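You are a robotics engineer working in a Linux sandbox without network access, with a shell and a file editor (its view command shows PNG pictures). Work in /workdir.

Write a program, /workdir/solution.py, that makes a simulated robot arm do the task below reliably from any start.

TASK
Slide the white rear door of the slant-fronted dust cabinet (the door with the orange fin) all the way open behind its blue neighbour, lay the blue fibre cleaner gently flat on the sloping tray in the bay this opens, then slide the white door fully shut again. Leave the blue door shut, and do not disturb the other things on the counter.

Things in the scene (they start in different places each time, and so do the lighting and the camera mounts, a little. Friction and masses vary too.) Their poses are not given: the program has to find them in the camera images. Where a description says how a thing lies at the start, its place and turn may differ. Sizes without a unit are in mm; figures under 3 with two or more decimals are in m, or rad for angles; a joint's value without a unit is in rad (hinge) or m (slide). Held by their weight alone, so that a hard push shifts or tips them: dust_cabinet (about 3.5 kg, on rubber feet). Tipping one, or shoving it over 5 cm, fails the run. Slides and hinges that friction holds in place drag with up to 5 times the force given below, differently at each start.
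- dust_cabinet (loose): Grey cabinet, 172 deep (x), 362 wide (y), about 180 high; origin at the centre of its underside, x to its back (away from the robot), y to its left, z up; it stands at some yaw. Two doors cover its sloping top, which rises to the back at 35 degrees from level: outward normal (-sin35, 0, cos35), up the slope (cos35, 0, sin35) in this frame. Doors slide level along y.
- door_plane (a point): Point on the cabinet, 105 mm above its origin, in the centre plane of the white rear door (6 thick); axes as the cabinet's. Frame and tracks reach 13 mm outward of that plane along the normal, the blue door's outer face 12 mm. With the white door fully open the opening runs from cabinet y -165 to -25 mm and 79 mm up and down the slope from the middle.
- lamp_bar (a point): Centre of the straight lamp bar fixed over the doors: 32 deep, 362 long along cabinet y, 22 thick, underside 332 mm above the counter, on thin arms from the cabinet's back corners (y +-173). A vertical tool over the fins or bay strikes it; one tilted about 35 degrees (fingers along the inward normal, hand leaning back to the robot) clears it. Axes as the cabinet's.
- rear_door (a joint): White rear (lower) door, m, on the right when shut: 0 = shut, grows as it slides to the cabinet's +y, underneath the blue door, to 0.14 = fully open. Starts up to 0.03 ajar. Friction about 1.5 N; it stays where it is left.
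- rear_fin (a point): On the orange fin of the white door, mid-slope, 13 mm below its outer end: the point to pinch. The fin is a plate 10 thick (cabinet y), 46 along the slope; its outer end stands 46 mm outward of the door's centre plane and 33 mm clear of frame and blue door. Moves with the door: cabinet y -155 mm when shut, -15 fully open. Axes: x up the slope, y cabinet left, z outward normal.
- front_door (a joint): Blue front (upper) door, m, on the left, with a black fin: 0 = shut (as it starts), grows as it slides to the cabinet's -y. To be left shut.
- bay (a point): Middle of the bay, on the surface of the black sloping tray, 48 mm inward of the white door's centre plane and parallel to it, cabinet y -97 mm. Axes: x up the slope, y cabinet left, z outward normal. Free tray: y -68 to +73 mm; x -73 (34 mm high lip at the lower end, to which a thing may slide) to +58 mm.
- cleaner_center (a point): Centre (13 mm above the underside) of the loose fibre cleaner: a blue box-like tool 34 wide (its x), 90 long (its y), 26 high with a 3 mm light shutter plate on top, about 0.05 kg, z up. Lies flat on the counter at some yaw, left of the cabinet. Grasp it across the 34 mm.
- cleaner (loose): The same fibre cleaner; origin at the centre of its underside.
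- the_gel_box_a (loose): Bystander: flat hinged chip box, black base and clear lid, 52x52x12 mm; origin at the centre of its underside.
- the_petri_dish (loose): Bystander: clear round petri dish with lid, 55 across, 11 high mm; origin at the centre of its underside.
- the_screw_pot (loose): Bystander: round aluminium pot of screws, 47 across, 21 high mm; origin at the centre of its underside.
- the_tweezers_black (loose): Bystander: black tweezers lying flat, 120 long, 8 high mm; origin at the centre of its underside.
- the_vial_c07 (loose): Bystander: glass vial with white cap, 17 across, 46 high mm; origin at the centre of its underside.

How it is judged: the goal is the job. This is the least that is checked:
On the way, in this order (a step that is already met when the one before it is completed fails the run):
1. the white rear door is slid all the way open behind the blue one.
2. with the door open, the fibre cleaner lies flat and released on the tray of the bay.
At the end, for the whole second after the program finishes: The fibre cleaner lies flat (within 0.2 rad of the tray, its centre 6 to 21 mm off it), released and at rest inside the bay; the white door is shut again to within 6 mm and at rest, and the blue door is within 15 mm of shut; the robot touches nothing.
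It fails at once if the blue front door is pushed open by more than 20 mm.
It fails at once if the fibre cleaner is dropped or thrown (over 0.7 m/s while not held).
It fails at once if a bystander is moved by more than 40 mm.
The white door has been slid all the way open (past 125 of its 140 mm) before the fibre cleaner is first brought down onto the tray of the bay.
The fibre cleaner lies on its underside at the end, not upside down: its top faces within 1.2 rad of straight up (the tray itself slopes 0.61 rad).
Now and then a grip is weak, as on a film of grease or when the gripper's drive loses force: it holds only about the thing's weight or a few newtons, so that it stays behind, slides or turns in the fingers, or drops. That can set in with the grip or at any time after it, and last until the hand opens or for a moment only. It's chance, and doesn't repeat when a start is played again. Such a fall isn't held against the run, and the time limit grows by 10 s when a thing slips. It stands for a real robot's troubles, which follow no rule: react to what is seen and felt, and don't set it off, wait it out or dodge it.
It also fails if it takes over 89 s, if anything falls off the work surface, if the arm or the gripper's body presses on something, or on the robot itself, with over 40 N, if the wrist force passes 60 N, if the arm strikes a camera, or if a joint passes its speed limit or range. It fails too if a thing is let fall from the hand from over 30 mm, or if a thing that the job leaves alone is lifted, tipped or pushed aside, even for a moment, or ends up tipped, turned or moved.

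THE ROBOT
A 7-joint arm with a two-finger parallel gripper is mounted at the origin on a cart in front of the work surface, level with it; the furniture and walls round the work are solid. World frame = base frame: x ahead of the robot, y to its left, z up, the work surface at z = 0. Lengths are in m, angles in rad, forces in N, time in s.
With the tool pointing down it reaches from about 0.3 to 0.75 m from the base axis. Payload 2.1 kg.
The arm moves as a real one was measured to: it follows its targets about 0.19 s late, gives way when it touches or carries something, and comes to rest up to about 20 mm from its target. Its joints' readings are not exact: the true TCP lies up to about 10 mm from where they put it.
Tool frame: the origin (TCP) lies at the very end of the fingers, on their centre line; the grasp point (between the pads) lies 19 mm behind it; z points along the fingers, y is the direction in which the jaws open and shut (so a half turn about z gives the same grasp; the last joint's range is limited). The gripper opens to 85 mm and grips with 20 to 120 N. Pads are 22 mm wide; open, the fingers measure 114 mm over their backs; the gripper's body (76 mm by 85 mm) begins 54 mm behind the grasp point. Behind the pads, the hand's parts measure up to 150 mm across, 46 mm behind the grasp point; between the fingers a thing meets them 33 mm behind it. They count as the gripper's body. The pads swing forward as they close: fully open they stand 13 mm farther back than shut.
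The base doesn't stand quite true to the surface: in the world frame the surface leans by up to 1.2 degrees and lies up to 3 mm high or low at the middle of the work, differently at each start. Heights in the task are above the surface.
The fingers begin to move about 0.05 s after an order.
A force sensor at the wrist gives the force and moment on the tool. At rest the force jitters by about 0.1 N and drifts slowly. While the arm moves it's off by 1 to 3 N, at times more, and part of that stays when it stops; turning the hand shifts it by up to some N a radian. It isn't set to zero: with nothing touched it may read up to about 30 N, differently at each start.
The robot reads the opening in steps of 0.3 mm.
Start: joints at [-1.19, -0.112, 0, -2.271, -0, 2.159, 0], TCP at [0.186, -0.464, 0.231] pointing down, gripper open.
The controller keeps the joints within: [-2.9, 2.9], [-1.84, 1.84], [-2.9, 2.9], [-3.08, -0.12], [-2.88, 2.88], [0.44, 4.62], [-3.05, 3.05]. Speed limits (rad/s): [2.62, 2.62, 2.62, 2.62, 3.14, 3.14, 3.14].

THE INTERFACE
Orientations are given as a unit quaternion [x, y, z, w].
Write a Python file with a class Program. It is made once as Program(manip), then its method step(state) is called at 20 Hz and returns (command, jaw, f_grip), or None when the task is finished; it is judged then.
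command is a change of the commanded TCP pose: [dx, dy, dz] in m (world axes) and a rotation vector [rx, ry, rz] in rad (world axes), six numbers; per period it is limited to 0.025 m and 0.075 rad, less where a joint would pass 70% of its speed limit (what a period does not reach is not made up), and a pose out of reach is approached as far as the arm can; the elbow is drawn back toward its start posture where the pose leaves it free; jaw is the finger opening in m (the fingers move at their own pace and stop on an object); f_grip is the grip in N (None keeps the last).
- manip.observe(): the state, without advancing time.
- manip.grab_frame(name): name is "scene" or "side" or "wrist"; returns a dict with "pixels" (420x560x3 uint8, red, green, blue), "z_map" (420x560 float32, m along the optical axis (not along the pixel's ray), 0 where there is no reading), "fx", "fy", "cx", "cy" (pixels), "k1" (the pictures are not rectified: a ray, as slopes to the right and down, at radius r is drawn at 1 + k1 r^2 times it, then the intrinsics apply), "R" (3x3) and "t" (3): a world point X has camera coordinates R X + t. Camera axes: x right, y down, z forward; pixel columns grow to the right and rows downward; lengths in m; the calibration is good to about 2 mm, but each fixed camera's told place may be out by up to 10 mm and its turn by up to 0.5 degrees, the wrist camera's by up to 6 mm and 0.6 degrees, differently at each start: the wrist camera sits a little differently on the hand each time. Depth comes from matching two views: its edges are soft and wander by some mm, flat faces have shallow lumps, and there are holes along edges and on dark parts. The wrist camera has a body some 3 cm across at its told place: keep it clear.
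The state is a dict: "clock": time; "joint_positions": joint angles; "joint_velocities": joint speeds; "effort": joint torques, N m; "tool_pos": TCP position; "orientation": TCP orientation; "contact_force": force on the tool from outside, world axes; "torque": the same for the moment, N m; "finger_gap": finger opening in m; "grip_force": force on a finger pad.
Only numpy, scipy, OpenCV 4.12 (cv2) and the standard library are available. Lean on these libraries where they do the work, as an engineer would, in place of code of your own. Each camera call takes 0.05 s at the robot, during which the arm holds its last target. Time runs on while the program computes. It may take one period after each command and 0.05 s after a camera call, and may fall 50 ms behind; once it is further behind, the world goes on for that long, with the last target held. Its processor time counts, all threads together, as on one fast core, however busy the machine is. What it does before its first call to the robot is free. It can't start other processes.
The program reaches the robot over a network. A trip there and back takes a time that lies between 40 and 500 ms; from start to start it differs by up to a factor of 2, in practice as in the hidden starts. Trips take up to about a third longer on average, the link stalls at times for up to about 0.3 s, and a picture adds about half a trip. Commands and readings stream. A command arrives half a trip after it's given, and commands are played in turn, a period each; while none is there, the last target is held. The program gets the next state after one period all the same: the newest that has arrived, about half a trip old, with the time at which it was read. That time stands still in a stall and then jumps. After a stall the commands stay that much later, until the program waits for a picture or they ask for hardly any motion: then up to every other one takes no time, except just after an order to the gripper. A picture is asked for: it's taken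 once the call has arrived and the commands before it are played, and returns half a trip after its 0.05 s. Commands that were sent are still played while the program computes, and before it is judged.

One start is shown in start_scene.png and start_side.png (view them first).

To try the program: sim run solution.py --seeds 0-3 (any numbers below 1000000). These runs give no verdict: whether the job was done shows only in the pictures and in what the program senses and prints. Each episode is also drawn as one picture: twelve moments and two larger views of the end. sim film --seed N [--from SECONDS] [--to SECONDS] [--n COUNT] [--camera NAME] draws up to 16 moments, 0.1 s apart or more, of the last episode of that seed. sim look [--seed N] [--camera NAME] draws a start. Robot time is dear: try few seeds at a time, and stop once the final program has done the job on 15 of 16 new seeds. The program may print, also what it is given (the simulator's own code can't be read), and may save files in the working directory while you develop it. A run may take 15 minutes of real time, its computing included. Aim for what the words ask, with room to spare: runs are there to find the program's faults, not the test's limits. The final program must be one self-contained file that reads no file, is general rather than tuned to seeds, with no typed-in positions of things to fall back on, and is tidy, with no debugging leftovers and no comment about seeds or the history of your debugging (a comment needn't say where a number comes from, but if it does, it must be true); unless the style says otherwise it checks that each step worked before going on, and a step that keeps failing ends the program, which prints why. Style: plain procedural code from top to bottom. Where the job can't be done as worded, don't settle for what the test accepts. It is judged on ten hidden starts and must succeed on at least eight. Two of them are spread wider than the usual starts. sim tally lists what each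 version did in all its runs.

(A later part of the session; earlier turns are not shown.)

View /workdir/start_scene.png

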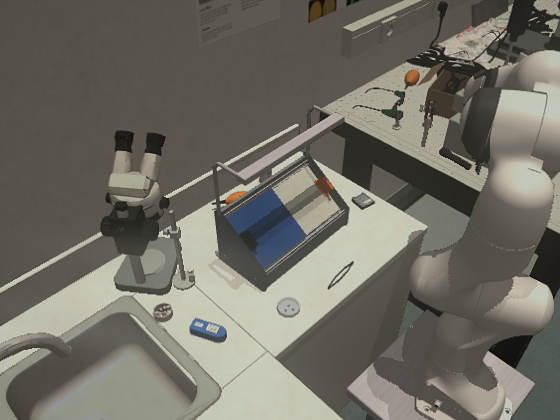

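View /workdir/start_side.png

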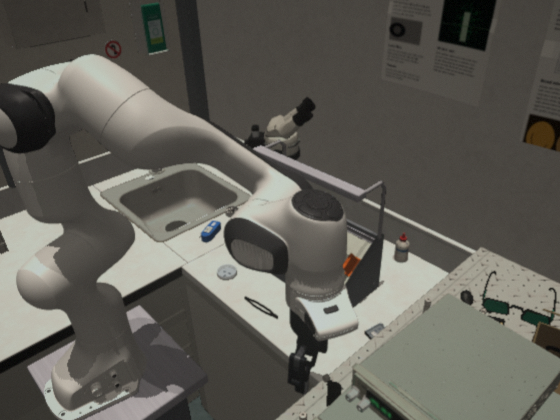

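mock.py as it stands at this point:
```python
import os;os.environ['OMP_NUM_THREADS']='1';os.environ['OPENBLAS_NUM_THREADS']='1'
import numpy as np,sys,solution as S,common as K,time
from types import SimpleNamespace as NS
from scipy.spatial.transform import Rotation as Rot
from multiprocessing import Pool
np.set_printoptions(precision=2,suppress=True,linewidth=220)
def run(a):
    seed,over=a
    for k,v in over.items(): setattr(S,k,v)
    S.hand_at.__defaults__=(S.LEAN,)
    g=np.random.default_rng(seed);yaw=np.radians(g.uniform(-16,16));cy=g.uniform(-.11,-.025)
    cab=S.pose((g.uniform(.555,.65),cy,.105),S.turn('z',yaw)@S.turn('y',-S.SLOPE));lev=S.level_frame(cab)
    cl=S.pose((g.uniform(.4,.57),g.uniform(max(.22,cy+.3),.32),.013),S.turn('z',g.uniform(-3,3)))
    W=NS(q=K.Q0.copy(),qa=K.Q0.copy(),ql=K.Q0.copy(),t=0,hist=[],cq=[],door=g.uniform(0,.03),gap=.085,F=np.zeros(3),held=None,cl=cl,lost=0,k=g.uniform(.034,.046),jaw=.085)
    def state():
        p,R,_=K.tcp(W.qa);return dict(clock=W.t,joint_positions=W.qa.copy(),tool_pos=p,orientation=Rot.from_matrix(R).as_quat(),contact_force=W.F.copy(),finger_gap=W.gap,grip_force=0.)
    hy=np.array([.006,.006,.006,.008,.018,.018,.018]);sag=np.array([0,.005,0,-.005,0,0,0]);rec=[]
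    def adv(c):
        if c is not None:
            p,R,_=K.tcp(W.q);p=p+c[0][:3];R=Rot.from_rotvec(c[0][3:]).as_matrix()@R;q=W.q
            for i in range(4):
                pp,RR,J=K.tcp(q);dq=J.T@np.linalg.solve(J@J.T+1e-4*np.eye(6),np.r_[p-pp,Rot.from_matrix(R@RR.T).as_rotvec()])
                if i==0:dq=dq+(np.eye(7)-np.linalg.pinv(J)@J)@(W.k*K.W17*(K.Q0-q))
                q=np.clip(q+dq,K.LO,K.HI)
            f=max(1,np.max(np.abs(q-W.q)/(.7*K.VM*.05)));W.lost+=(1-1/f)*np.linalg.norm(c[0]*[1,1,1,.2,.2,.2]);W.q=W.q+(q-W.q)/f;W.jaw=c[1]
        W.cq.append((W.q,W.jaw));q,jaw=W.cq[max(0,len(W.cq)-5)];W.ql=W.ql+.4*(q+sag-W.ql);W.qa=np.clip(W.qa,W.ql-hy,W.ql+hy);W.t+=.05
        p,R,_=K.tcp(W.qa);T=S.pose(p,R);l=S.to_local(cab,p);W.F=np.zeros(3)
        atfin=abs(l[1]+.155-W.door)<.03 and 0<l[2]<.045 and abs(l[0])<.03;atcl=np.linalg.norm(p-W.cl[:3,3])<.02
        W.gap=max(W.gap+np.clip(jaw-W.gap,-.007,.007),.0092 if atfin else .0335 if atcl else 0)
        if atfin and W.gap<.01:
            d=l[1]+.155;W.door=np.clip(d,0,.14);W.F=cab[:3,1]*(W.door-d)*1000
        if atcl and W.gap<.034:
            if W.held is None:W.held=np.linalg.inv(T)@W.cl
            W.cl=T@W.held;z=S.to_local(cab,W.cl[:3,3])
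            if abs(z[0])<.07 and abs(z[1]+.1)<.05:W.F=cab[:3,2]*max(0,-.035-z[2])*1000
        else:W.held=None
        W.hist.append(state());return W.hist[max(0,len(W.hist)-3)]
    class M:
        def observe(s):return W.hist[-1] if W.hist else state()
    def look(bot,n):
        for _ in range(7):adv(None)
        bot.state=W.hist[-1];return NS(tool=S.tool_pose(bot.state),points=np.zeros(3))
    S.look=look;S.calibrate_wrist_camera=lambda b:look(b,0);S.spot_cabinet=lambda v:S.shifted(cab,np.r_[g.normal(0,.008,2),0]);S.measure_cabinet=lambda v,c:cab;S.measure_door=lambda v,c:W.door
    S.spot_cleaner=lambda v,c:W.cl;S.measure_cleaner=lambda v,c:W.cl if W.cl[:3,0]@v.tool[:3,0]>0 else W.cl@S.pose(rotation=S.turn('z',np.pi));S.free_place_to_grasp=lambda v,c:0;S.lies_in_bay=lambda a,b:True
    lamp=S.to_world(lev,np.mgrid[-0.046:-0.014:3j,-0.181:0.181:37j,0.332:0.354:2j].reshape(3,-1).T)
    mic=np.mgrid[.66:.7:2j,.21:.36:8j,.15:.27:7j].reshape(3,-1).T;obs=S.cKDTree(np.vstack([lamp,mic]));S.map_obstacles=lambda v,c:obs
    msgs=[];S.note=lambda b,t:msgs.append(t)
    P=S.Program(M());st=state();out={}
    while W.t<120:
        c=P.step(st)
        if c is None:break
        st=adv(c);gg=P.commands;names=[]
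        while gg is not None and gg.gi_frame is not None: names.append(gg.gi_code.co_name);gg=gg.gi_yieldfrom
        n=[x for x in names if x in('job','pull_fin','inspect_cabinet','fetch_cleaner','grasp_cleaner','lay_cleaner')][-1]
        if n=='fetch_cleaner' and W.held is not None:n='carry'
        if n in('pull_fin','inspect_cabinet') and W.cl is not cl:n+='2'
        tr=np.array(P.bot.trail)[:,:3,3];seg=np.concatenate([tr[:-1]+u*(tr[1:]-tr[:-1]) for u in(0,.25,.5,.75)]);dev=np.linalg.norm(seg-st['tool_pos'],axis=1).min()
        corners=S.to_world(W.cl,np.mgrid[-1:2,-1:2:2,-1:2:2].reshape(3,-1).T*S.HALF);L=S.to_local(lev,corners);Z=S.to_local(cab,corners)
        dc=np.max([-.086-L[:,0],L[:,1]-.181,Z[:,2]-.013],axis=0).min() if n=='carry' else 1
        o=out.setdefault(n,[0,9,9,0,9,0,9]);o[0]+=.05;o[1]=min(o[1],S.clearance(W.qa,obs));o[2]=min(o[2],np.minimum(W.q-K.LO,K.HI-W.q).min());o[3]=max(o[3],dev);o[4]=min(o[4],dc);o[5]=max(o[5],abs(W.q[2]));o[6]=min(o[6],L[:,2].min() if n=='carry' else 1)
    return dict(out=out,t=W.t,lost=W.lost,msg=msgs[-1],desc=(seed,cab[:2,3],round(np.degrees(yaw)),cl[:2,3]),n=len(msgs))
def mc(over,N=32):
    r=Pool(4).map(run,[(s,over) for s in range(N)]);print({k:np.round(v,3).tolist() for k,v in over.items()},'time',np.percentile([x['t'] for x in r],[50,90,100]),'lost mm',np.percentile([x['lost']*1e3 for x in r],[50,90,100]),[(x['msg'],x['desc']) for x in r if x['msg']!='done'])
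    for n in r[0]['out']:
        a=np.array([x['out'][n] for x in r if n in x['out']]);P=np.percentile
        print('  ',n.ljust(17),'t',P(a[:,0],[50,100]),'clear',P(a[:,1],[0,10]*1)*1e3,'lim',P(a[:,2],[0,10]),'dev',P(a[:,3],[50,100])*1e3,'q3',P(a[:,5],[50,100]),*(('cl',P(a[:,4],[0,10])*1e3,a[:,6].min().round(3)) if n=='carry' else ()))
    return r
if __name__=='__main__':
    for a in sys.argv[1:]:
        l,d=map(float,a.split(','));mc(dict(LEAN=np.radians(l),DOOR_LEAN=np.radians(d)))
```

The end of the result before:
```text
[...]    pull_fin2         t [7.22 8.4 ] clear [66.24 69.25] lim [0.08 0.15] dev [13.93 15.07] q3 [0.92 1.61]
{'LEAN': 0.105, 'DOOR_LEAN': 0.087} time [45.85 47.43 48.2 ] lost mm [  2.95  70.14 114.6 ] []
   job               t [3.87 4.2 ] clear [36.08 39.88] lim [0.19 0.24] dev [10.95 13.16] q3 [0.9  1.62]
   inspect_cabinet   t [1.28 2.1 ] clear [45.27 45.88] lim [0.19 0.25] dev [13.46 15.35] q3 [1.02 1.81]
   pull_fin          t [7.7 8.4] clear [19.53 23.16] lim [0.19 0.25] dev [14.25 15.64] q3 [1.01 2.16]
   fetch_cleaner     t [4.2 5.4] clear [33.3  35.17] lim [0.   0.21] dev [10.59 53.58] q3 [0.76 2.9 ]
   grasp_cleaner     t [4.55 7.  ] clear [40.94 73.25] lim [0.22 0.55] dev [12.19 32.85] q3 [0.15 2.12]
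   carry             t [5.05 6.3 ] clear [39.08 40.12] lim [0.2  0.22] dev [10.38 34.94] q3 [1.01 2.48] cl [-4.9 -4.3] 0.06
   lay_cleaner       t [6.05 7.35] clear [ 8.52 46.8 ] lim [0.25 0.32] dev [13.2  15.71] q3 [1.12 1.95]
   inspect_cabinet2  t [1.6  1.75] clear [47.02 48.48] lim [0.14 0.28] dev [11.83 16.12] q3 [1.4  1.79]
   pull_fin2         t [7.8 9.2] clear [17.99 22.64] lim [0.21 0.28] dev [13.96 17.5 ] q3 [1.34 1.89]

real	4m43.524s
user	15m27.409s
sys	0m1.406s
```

```bash
cd /workdir; python3 - <<'E'
s=open('mock.py').read()
s=s.replace("        o=out.setdefault","        rec.append((round(W.t,2),n,S.to_local(lev,st['tool_pos'])*1e3,W.q.copy(),P.bot.joints.copy(),round(dev*1e3),round(dc*1e3),round(W.lost*1e3),round(S.clearance(W.qa,obs)*1e3)))\n        o=out.setdefault").replace("n=len(msgs))","n=len(msgs),rec=rec)")
s=s.replace("    return r\n","    import pickle;pickle.dump(r,open('data/mc.pkl','wb'))\n    return r\n")
open('mock.py','w').write(s)
E
python3 mock.py 10,14 >/dev/null; python3 - <<'E'
import pickle,numpy as np
np.set_printoptions(precision=2,suppress=True,linewidth=220)
r=pickle.load(open('data/mc.pkl','rb'))
for x in r: print(x['desc'],round(x['t']),round(x['lost']*1e3),min(l[8] for l in x['rec']),max(l[5] for l in x['rec']),min(l[6] for l in x['rec']), round(max(np.abs(l[3]-l[4]).max() for l in x['rec']),2))
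def dump(x,i0,a=50,b=20):
    print(x['desc'])
    for l in x['rec'][max(0,i0-a):i0+b:4]:print(l[0],l[1],l[2].round(),*l[3:])
x=min(r,key=lambda x:min(l[6] for l in x['rec']));dump(x,np.argmin([l[6] for l in x['rec']]),24,12)
x=min(r,key=lambda x:min(l[8] for l in x['rec']));dump(x,np.argmin([l[8] for l in x['rec']]))
for x in sorted(r,key=lambda x:-x['lost'])[:2]:dump(x,np.argmax(np.diff([l[7] for l in x['rec']])))
E
```

```text
(0, array([ 0.56, -0.09]), 4, array([0.4, 0.3])) 48 237 51 45 -3 3.54
(1, array([ 0.57, -0.03]), 0, array([0.56, 0.29])) 42 2 45 15 -2 0.02
(2, array([ 0.63, -0.08]), -8, array([0.42, 0.28])) 44 2 47 15 -4 0.05
(3, array([ 0.63, -0.09]), -13, array([0.5 , 0.23])) 45 5 44 14 -4 0.04
(4, array([ 0.65, -0.07]), 14, array([0.41, 0.29])) 51 105 54 51 -1 2.56
(5, array([ 0.6 , -0.04]), 10, array([0.45, 0.26])) 47 1 50 15 -3 0.07
(6, array([ 0.59, -0.08]), 1, array([0.46, 0.32])) 45 17 48 15 -4 0.13
(7, array([ 0.63, -0.03]), 4, array([0.44, 0.28])) 49 0 49 14 -1 0.04
(8, array([ 0.59, -0.03]), -6, array([0.53, 0.31])) 43 1 44 15 -3 0.01
(9, array([ 0.61, -0.09]), 12, array([0.53, 0.29])) 48 4 -35 16 -5 0.17
(10, array([ 0.63, -0.09]), 15, array([0.43, 0.27])) 46 3 51 15 -5 0.08
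(11, array([ 0.61, -0.07]), -12, array([0.4 , 0.25])) 47 85 40 29 -2 0.53
(12, array([ 0.57, -0.03]), -8, array([0.43, 0.29])) 43 0 43 14 -5 0.03
(13, array([ 0.63, -0.04]), 12, array([0.44, 0.27])) 51 40 -32 36 -5 2.89
(14, array([ 0.62, -0.08]), 11, array([0.55, 0.28])) 51 22 -33 15 -4 0.48
(15, array([ 0.59, -0.04]), 6, array([0.41, 0.29])) 44 29 47 15 -1 0.35
(16, array([ 0.56, -0.07]), 2, array([0.46, 0.28])) 46 52 47 17 -3 0.43
(17, array([ 0.61, -0.1 ]), 11, array([0.46, 0.24])) 49 3 54 15 -3 0.14
(18, array([ 0.58, -0.05]), -3, array([0.41, 0.32])) 42 5 45 15 -4 0.04
(19, array([ 0.58, -0.03]), -3, array([0.41, 0.28])) 42 0 45 15 -5 0.0
(20, array([ 0.57, -0.07]), -7, array([0.49, 0.27])) 41 0 44 16 -5 0.05
(21, array([ 0.62, -0.06]), 9, array([0.42, 0.29])) 45 0 51 15 -2 0.07
(22, array([ 0.56, -0.09]), -4, array([0.51, 0.27])) 42 6 46 15 -3 0.06
(23, array([ 0.57, -0.06]), 6, array([0.42, 0.29])) 48 154 -12 83 0 1.82
(24, array([ 0.61, -0.08]), -5, array([0.49, 0.28])) 46 6 47 15 -3 0.19
(25, array([ 0.58, -0.11]), -11, array([0.46, 0.22])) 43 6 45 16 -4 0.04
(26, array([ 0.56, -0.09]), 0, array([0.52, 0.3 ])) 48 18 47 18 -4 0.19
(27, array([ 0.57, -0.08]), 6, array([0.46, 0.31])) 51 138 42 38 -2 1.4
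(28, array([ 0.63, -0.03]), 11, array([0.41, 0.27])) 49 1 50 14 -1 0.14
(29, array([ 0.6 , -0.07]), -14, array([0.45, 0.24])) 44 48 41 16 -5 0.61
(30, array([ 0.56, -0.07]), -8, array([0.5, 0.3])) 43 0 44 16 -3 0.04
(31, array([ 0.62, -0.1 ]), 13, array([0.48, 0.29])) 44 0 47 14 -4 0.04
(9, array([ 0.61, -0.09]), 12, array([0.53, 0.29]))
27.7 carry [-80. 305.  78.] [-0.59  0.56  1.17 -2.23  2.22  3.84 -2.18] [-0.59  0.57  1.18 -2.24  2.21  3.84 -2.18] 5 86 1 73
27.9 carry [-113.  282.   78.] [-0.71  0.56  1.21 -2.27  2.22  3.82 -2.28] [-0.71  0.56  1.21 -2.27  2.21  3.82 -2.28] 4 72 1 71
28.1 carry [-137.  257.   78.] [-0.77  0.58  1.19 -2.23  2.22  3.83 -2.3 ] [-0.77  0.58  1.19 -2.23  2.21  3.83 -2.3 ] 3 47 1 46
28.3 carry [-141.  224.   77.] [-0.82  0.6   1.16 -2.19  2.22  3.84 -2.32] [-0.82  0.6   1.16 -2.19  2.21  3.84 -2.32] 4 13 1 14
28.5 carry [-136.  193.   77.] [-0.87  0.62  1.13 -2.15  2.22  3.86 -2.33] [-0.87  0.62  1.13 -2.15  2.22  3.86 -2.33] 7 6 1 -12
28.7 carry [-126.  157.   76.] [-0.91  0.64  1.1  -2.1   2.22  3.88 -2.34] [-0.91  0.64  1.1  -2.1   2.22  3.88 -2.34] 4 -1 1 -26
28.9 carry [-117.  120.   75.] [-0.95  0.66  1.07 -2.05  2.23  3.9  -2.35] [-0.95  0.66  1.07 -2.06  2.22  3.9  -2.35] 1 -5 1 -31
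29.1 carry [-115.   81.   74.] [-1.    0.68  1.05 -2.01  2.23  3.92 -2.36] [-1.    0.68  1.05 -2.01  2.23  3.92 -2.36] 2 -5 1 -33
29.3 carry [-118.   42.   74.] [-1.04  0.69  1.02 -1.97  2.24  3.94 -2.37] [-1.04  0.69  1.02 -1.97  2.23  3.94 -2.37] 2 -3 1 -32
(9, array([ 0.61, -0.09]), 12, array([0.53, 0.29]))
15.45 fetch_cleaner [-65. -72. 161.] [-0.15  0.12 -0.1  -2.33  2.26  2.96 -2.37] [-0.15  0.12 -0.1  -2.33  2.27  2.96 -2.38] 6 1000 0 94
15.65 fetch_cleaner [-62. -80. 162.] [-0.06  0.16 -0.18 -2.25  2.56  3.07 -2.54] [-0.06  0.16 -0.18 -2.25  2.56  3.07 -2.55] 6 1000 0 94
15.85 fetch_cleaner [-57. -80. 156.] [-0.05  0.22 -0.15 -2.19  2.48  3.22 -2.36] [-0.06  0.22 -0.15 -2.19  2.5   3.22 -2.39] 3 1000 0 88
16.05 fetch_cleaner [-63. -86. 145.] [-0.22  0.22  0.06 -2.23  2.18  3.28 -2.04] [-0.22  0.22  0.06 -2.22  2.23  3.28 -2.1 ] 2 1000 0 69
16.25 fetch_cleaner [-77. -83. 129.] [-0.48  0.23  0.35 -2.28  1.89  3.33 -1.76] [-0.44  0.23  0.31 -2.26  1.98  3.33 -1.86] 5 1000 0 49
16.45 fetch_cleaner [-79. -85. 128.] [-0.8   0.28  0.69 -2.26  1.87  3.42 -1.79] [-0.75  0.28  0.63 -2.26  1.91  3.41 -1.83] 3 1000 1 38
16.65 fetch_cleaner [-85. -85. 122.] [-1.02  0.41  0.91 -2.18  2.    3.57 -2.01] [-0.99  0.4   0.88 -2.17  2.03  3.56 -2.03] 4 1000 1 34
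16.85 fetch_cleaner [-94. -85. 113.] [-1.12  0.61  1.02 -2.03  2.13  3.81 -2.24] [-1.11  0.6   1.   -2.03  2.15  3.8  -2.25] 5 1000 1 28
17.05 fetch_cleaner [-108.  -89.  103.] [-1.09  0.7   1.04 -1.96  2.18  3.94 -2.32] [-1.09  0.69  1.03 -1.96  2.19  3.93 -2.33] 3 1000 1 13
17.25 fetch_cleaner [-129.  -86.   86.] [-1.03  0.69  1.06 -2.    2.19  3.93 -2.32] [-1.03  0.68  1.05 -2.    2.2   3.93 -2.32] 3 1000 1 -5
17.45 fetch_cleaner [-138.  -64.   77.] [-0.97  0.66  1.09 -2.05  2.19  3.92 -2.31] [-0.97  0.66  1.08 -2.05  2.2   3.91 -2.31] 3 1000 1 -19
17.65 fetch_cleaner [-124.  -21.   77.] [-0.91  0.64  1.11 -2.1   2.2   3.91 -2.3 ] [-0.9   0.64  1.11 -2.1   2.2   3.9  -2.3 ] 6 1000 1 -29
17.85 fetch_cleaner [-120.   27.   77.] [-0.84  0.62  1.14 -2.15  2.2   3.89 -2.28] [-0.84  0.62  1.14 -2.15  2.21  3.89 -2.28] 3 1000 1 -34
18.05 fetch_cleaner [-121.   76.   78.] [-0.77  0.6   1.17 -2.2   2.2   3.87 -2.26] [-0.77  0.6   1.17 -2.2   2.21  3.86 -2.26] 4 1000 1 -34
18.25 fetch_cleaner [-125.  125.   78.] [-0.69  0.57  1.2  -2.25  2.2   3.84 -2.23] [-0.69  0.57  1.2  -2.25  2.2   3.84 -2.23] 7 1000 1 -28
18.45 fetch_cleaner [-131.  176.   77.] [-0.56  0.57  1.16 -2.22  2.2   3.85 -2.11] [-0.55  0.57  1.15 -2.22  2.2   3.85 -2.11] 6 1000 1 7
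18.65 fetch_cleaner [-138.  224.   77.] [-0.35  0.63  1.04 -2.07  2.2   3.93 -1.9 ] [-0.35  0.63  1.04 -2.07  2.2   3.92 -1.89] 3 1000 1 60
18.85 fetch_cleaner [-129.  270.   78.] [-0.17  0.71  0.94 -1.87  2.21  4.03 -1.7 ] [-0.17  0.71  0.94 -1.87  2.21  4.03 -1.69] 3 1000 1 75
(0, array([ 0.56, -0.09]), 4, array([0.4, 0.3]))
12.8 pull_fin [-22. -19. 129.] [-0.83  0.14  0.34 -2.79 -0.66  3.81  0.1 ] [-0.83  0.14  0.34 -2.79 -0.66  3.81  0.1 ] 9 1000 0 69
13.0 inspect_cabinet [-29. -19. 152.] [-0.83  0.14  0.33 -2.79 -0.67  3.81  0.11] [-0.83  0.14  0.33 -2.79 -0.67  3.81  0.11] 12 1000 0 77
13.2 inspect_cabinet [-33. -13. 164.] [-0.88  0.14  0.29 -2.76 -0.82  3.8   0.19] [-0.88  0.14  0.29 -2.76 -0.82  3.8   0.19] 11 1000 0 78
13.4 inspect_cabinet [-37. -13. 165.] [-0.95  0.15  0.26 -2.71 -1.    3.79  0.29] [-0.95  0.15  0.26 -2.71 -1.    3.79  0.29] 8 1000 0 86
13.6 inspect_cabinet [-49. -33. 165.] [-0.96  0.15  0.25 -2.7  -1.03  3.78  0.31] [-0.96  0.15  0.25 -2.7  -1.03  3.78  0.31] 3 1000 0 87
13.8 inspect_cabinet [-56. -56. 170.] [-0.96  0.15  0.25 -2.7  -1.02  3.77  0.31] [-0.96  0.15  0.25 -2.7  -1.02  3.77  0.31] 5 1000 0 88
14.35 fetch_cleaner [-58. -62. 168.] [-0.95  0.14  0.25 -2.72 -0.96  3.77  0.29] [-0.95  0.14  0.25 -2.72 -0.96  3.77  0.29] 3 1000 0 89
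14.55 fetch_cleaner [-59. -62. 168.] [-0.87  0.12  0.26 -2.78 -0.69  3.74  0.18] [-0.87  0.12  0.26 -2.78 -0.69  3.74  0.18] 7 1000 0 90
14.75 fetch_cleaner [-58. -68. 165.] [-0.78  0.11  0.27 -2.82 -0.4   3.73  0.08] [-0.78  0.11  0.27 -2.82 -0.4   3.73  0.08] 3 1000 0 92
14.95 fetch_cleaner [-59. -78. 159.] [-0.67  0.09  0.27 -2.83 -0.11  3.67 -0.01] [-0.67  0.09  0.27 -2.83 -0.11  3.67 -0.01] 2 1000 0 95
15.15 fetch_cleaner [-60. -85. 151.] [-0.57  0.03  0.25 -2.82  0.14  3.46 -0.11] [-0.58  0.03  0.25 -2.82  0.14  3.46 -0.11] 4 1000 0 97
15.35 fetch_cleaner [-67. -90. 139.] [-0.49  0.01  0.23 -2.79  0.45  3.31 -0.35] [-0.42  0.01  0.19 -2.77  0.63  3.29 -0.49] 5 1000 4 92
15.55 fetch_cleaner [-95. -89. 113.] [-0.17  0.02 -0.06 -2.76  0.69  3.28 -0.55] [ 1.02  0.05 -1.25 -2.74  0.69  3.21 -0.53] 3 1000 12 93
15.75 fetch_cleaner [-107.  -92.  105.] [ 0.18  0.02 -0.42 -2.76  0.6   3.26 -0.47] [ 1.29  0.2  -1.54 -2.7   0.76  2.95 -0.55] 4 1000 43 93
15.95 fetch_cleaner [-111.  -93.  102.] [ 0.51  0.02 -0.79 -2.77  0.42  3.22 -0.33] [ 1.27  0.26 -1.52 -2.66  0.68  2.77 -0.48] 5 1000 73 95
16.15 fetch_cleaner [-114.  -94.   99.] [ 0.64 -0.   -0.88 -2.79  0.21  3.2  -0.18] [ 1.41  0.24 -1.56 -2.67  0.65  2.75 -0.46] 7 1000 74 90
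16.35 fetch_cleaner [-106.  -82.   98.] [ 0.59 -0.03 -0.75 -2.8   0.15  3.19 -0.14] [ 1.57  0.24 -1.62 -2.68  0.65  2.74 -0.47] 14 1000 74 74
16.55 fetch_cleaner [-95. -44.  97.] [ 0.62 -0.05 -0.68 -2.82  0.19  3.17 -0.18] [ 1.71  0.25 -1.65 -2.69  0.68  2.71 -0.48] 44 1000 74 60
(23, array([ 0.57, -0.06]), 6, array([0.42, 0.29]))
13.65 pull_fin [-27. -14. 116.] [-0.74  0.15  0.34 -2.8  -0.55  3.81  0.06] [-0.74  0.15  0.34 -2.8  -0.55  3.81  0.06] 5 1000 0 74
13.85 pull_fin [-32. -17. 142.] [-0.73  0.14  0.33 -2.81 -0.58  3.81  0.09] [-0.73  0.14  0.33 -2.81 -0.58  3.81  0.09] 7 1000 0 79
14.05 inspect_cabinet [-37. -15. 158.] [-0.77  0.13  0.3  -2.79 -0.69  3.8   0.15] [-0.78  0.13  0.3  -2.79 -0.69  3.8   0.15] 7 1000 0 81
14.25 inspect_cabinet [-38. -12. 162.] [-0.86  0.14  0.26 -2.73 -0.9   3.78  0.25] [-0.86  0.14  0.26 -2.73 -0.9   3.78  0.25] 5 1000 0 86
14.45 inspect_cabinet [-50. -27. 160.] [-0.88  0.14  0.25 -2.71 -0.96  3.77  0.29] [-0.88  0.14  0.25 -2.71 -0.96  3.77  0.29] 3 1000 0 90
14.65 inspect_cabinet [-56. -53. 166.] [-0.88  0.14  0.25 -2.71 -0.96  3.77  0.29] [-0.88  0.14  0.25 -2.71 -0.96  3.77  0.29] 2 1000 0 90
15.2 fetch_cleaner [-59. -62. 166.] [-0.86  0.13  0.25 -2.73 -0.9   3.76  0.26] [-0.86  0.13  0.25 -2.73 -0.9   3.76  0.26] 3 1000 0 91
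15.4 fetch_cleaner [-59. -62. 166.] [-0.78  0.11  0.26 -2.79 -0.62  3.74  0.16] [-0.78  0.11  0.26 -2.79 -0.62  3.74  0.16] 3 1000 0 91
15.6 fetch_cleaner [-57. -69. 166.] [-0.69  0.1   0.27 -2.82 -0.34  3.72  0.06] [-0.69  0.1   0.26 -2.82 -0.34  3.72  0.06] 2 1000 0 91
15.8 fetch_cleaner [-58. -79. 159.] [-0.58  0.08  0.27 -2.83 -0.04  3.64 -0.03] [-0.58  0.08  0.26 -2.83 -0.05  3.64 -0.03] 3 1000 0 94
16.0 fetch_cleaner [-60. -86. 151.] [-0.5   0.02  0.24 -2.81  0.19  3.39 -0.14] [-0.5   0.02  0.24 -2.81  0.18  3.39 -0.14] 5 1000 0 96
16.2 fetch_cleaner [-71. -91. 136.] [-0.38  0.01  0.19 -2.77  0.56  3.3  -0.44] [-0.12  0.02 -0.05 -2.76  0.66  3.28 -0.53] 5 1000 6 92
16.4 fetch_cleaner [-99. -90. 111.] [-0.01  0.02 -0.16 -2.75  0.66  3.28 -0.52] [ 1.31  0.08 -1.47 -2.73  0.75  3.15 -0.57] 3 1000 17 92
16.6 fetch_cleaner [-108.  -92.  105.] [ 0.32  0.02 -0.52 -2.76  0.53  3.25 -0.42] [ 1.33  0.22 -1.53 -2.68  0.72  2.88 -0.51] 5 1000 55 93
16.8 fetch_cleaner [-112.  -93.  101.] [ 0.63  0.02 -0.85 -2.77  0.28  3.2  -0.22] [ 1.35  0.25 -1.52 -2.66  0.65  2.77 -0.46] 5 1000 72 94
17.0 fetch_cleaner [-113.  -93.   99.] [ 0.63 -0.01 -0.78 -2.78  0.2   3.19 -0.17] [ 1.5   0.23 -1.56 -2.67  0.63  2.76 -0.45] 6 1000 72 85
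17.2 fetch_cleaner [-101.  -69.   98.] [ 0.62 -0.03 -0.68 -2.8   0.18  3.18 -0.17] [ 1.65  0.23 -1.61 -2.68  0.63  2.74 -0.45] 28 1000 72 70
17.4 fetch_cleaner [-91. -28.  98.] [ 0.7  -0.04 -0.65 -2.81  0.29  3.16 -0.26] [ 1.77  0.23 -1.62 -2.68  0.65  2.72 -0.46] 45 1000 72 58
```

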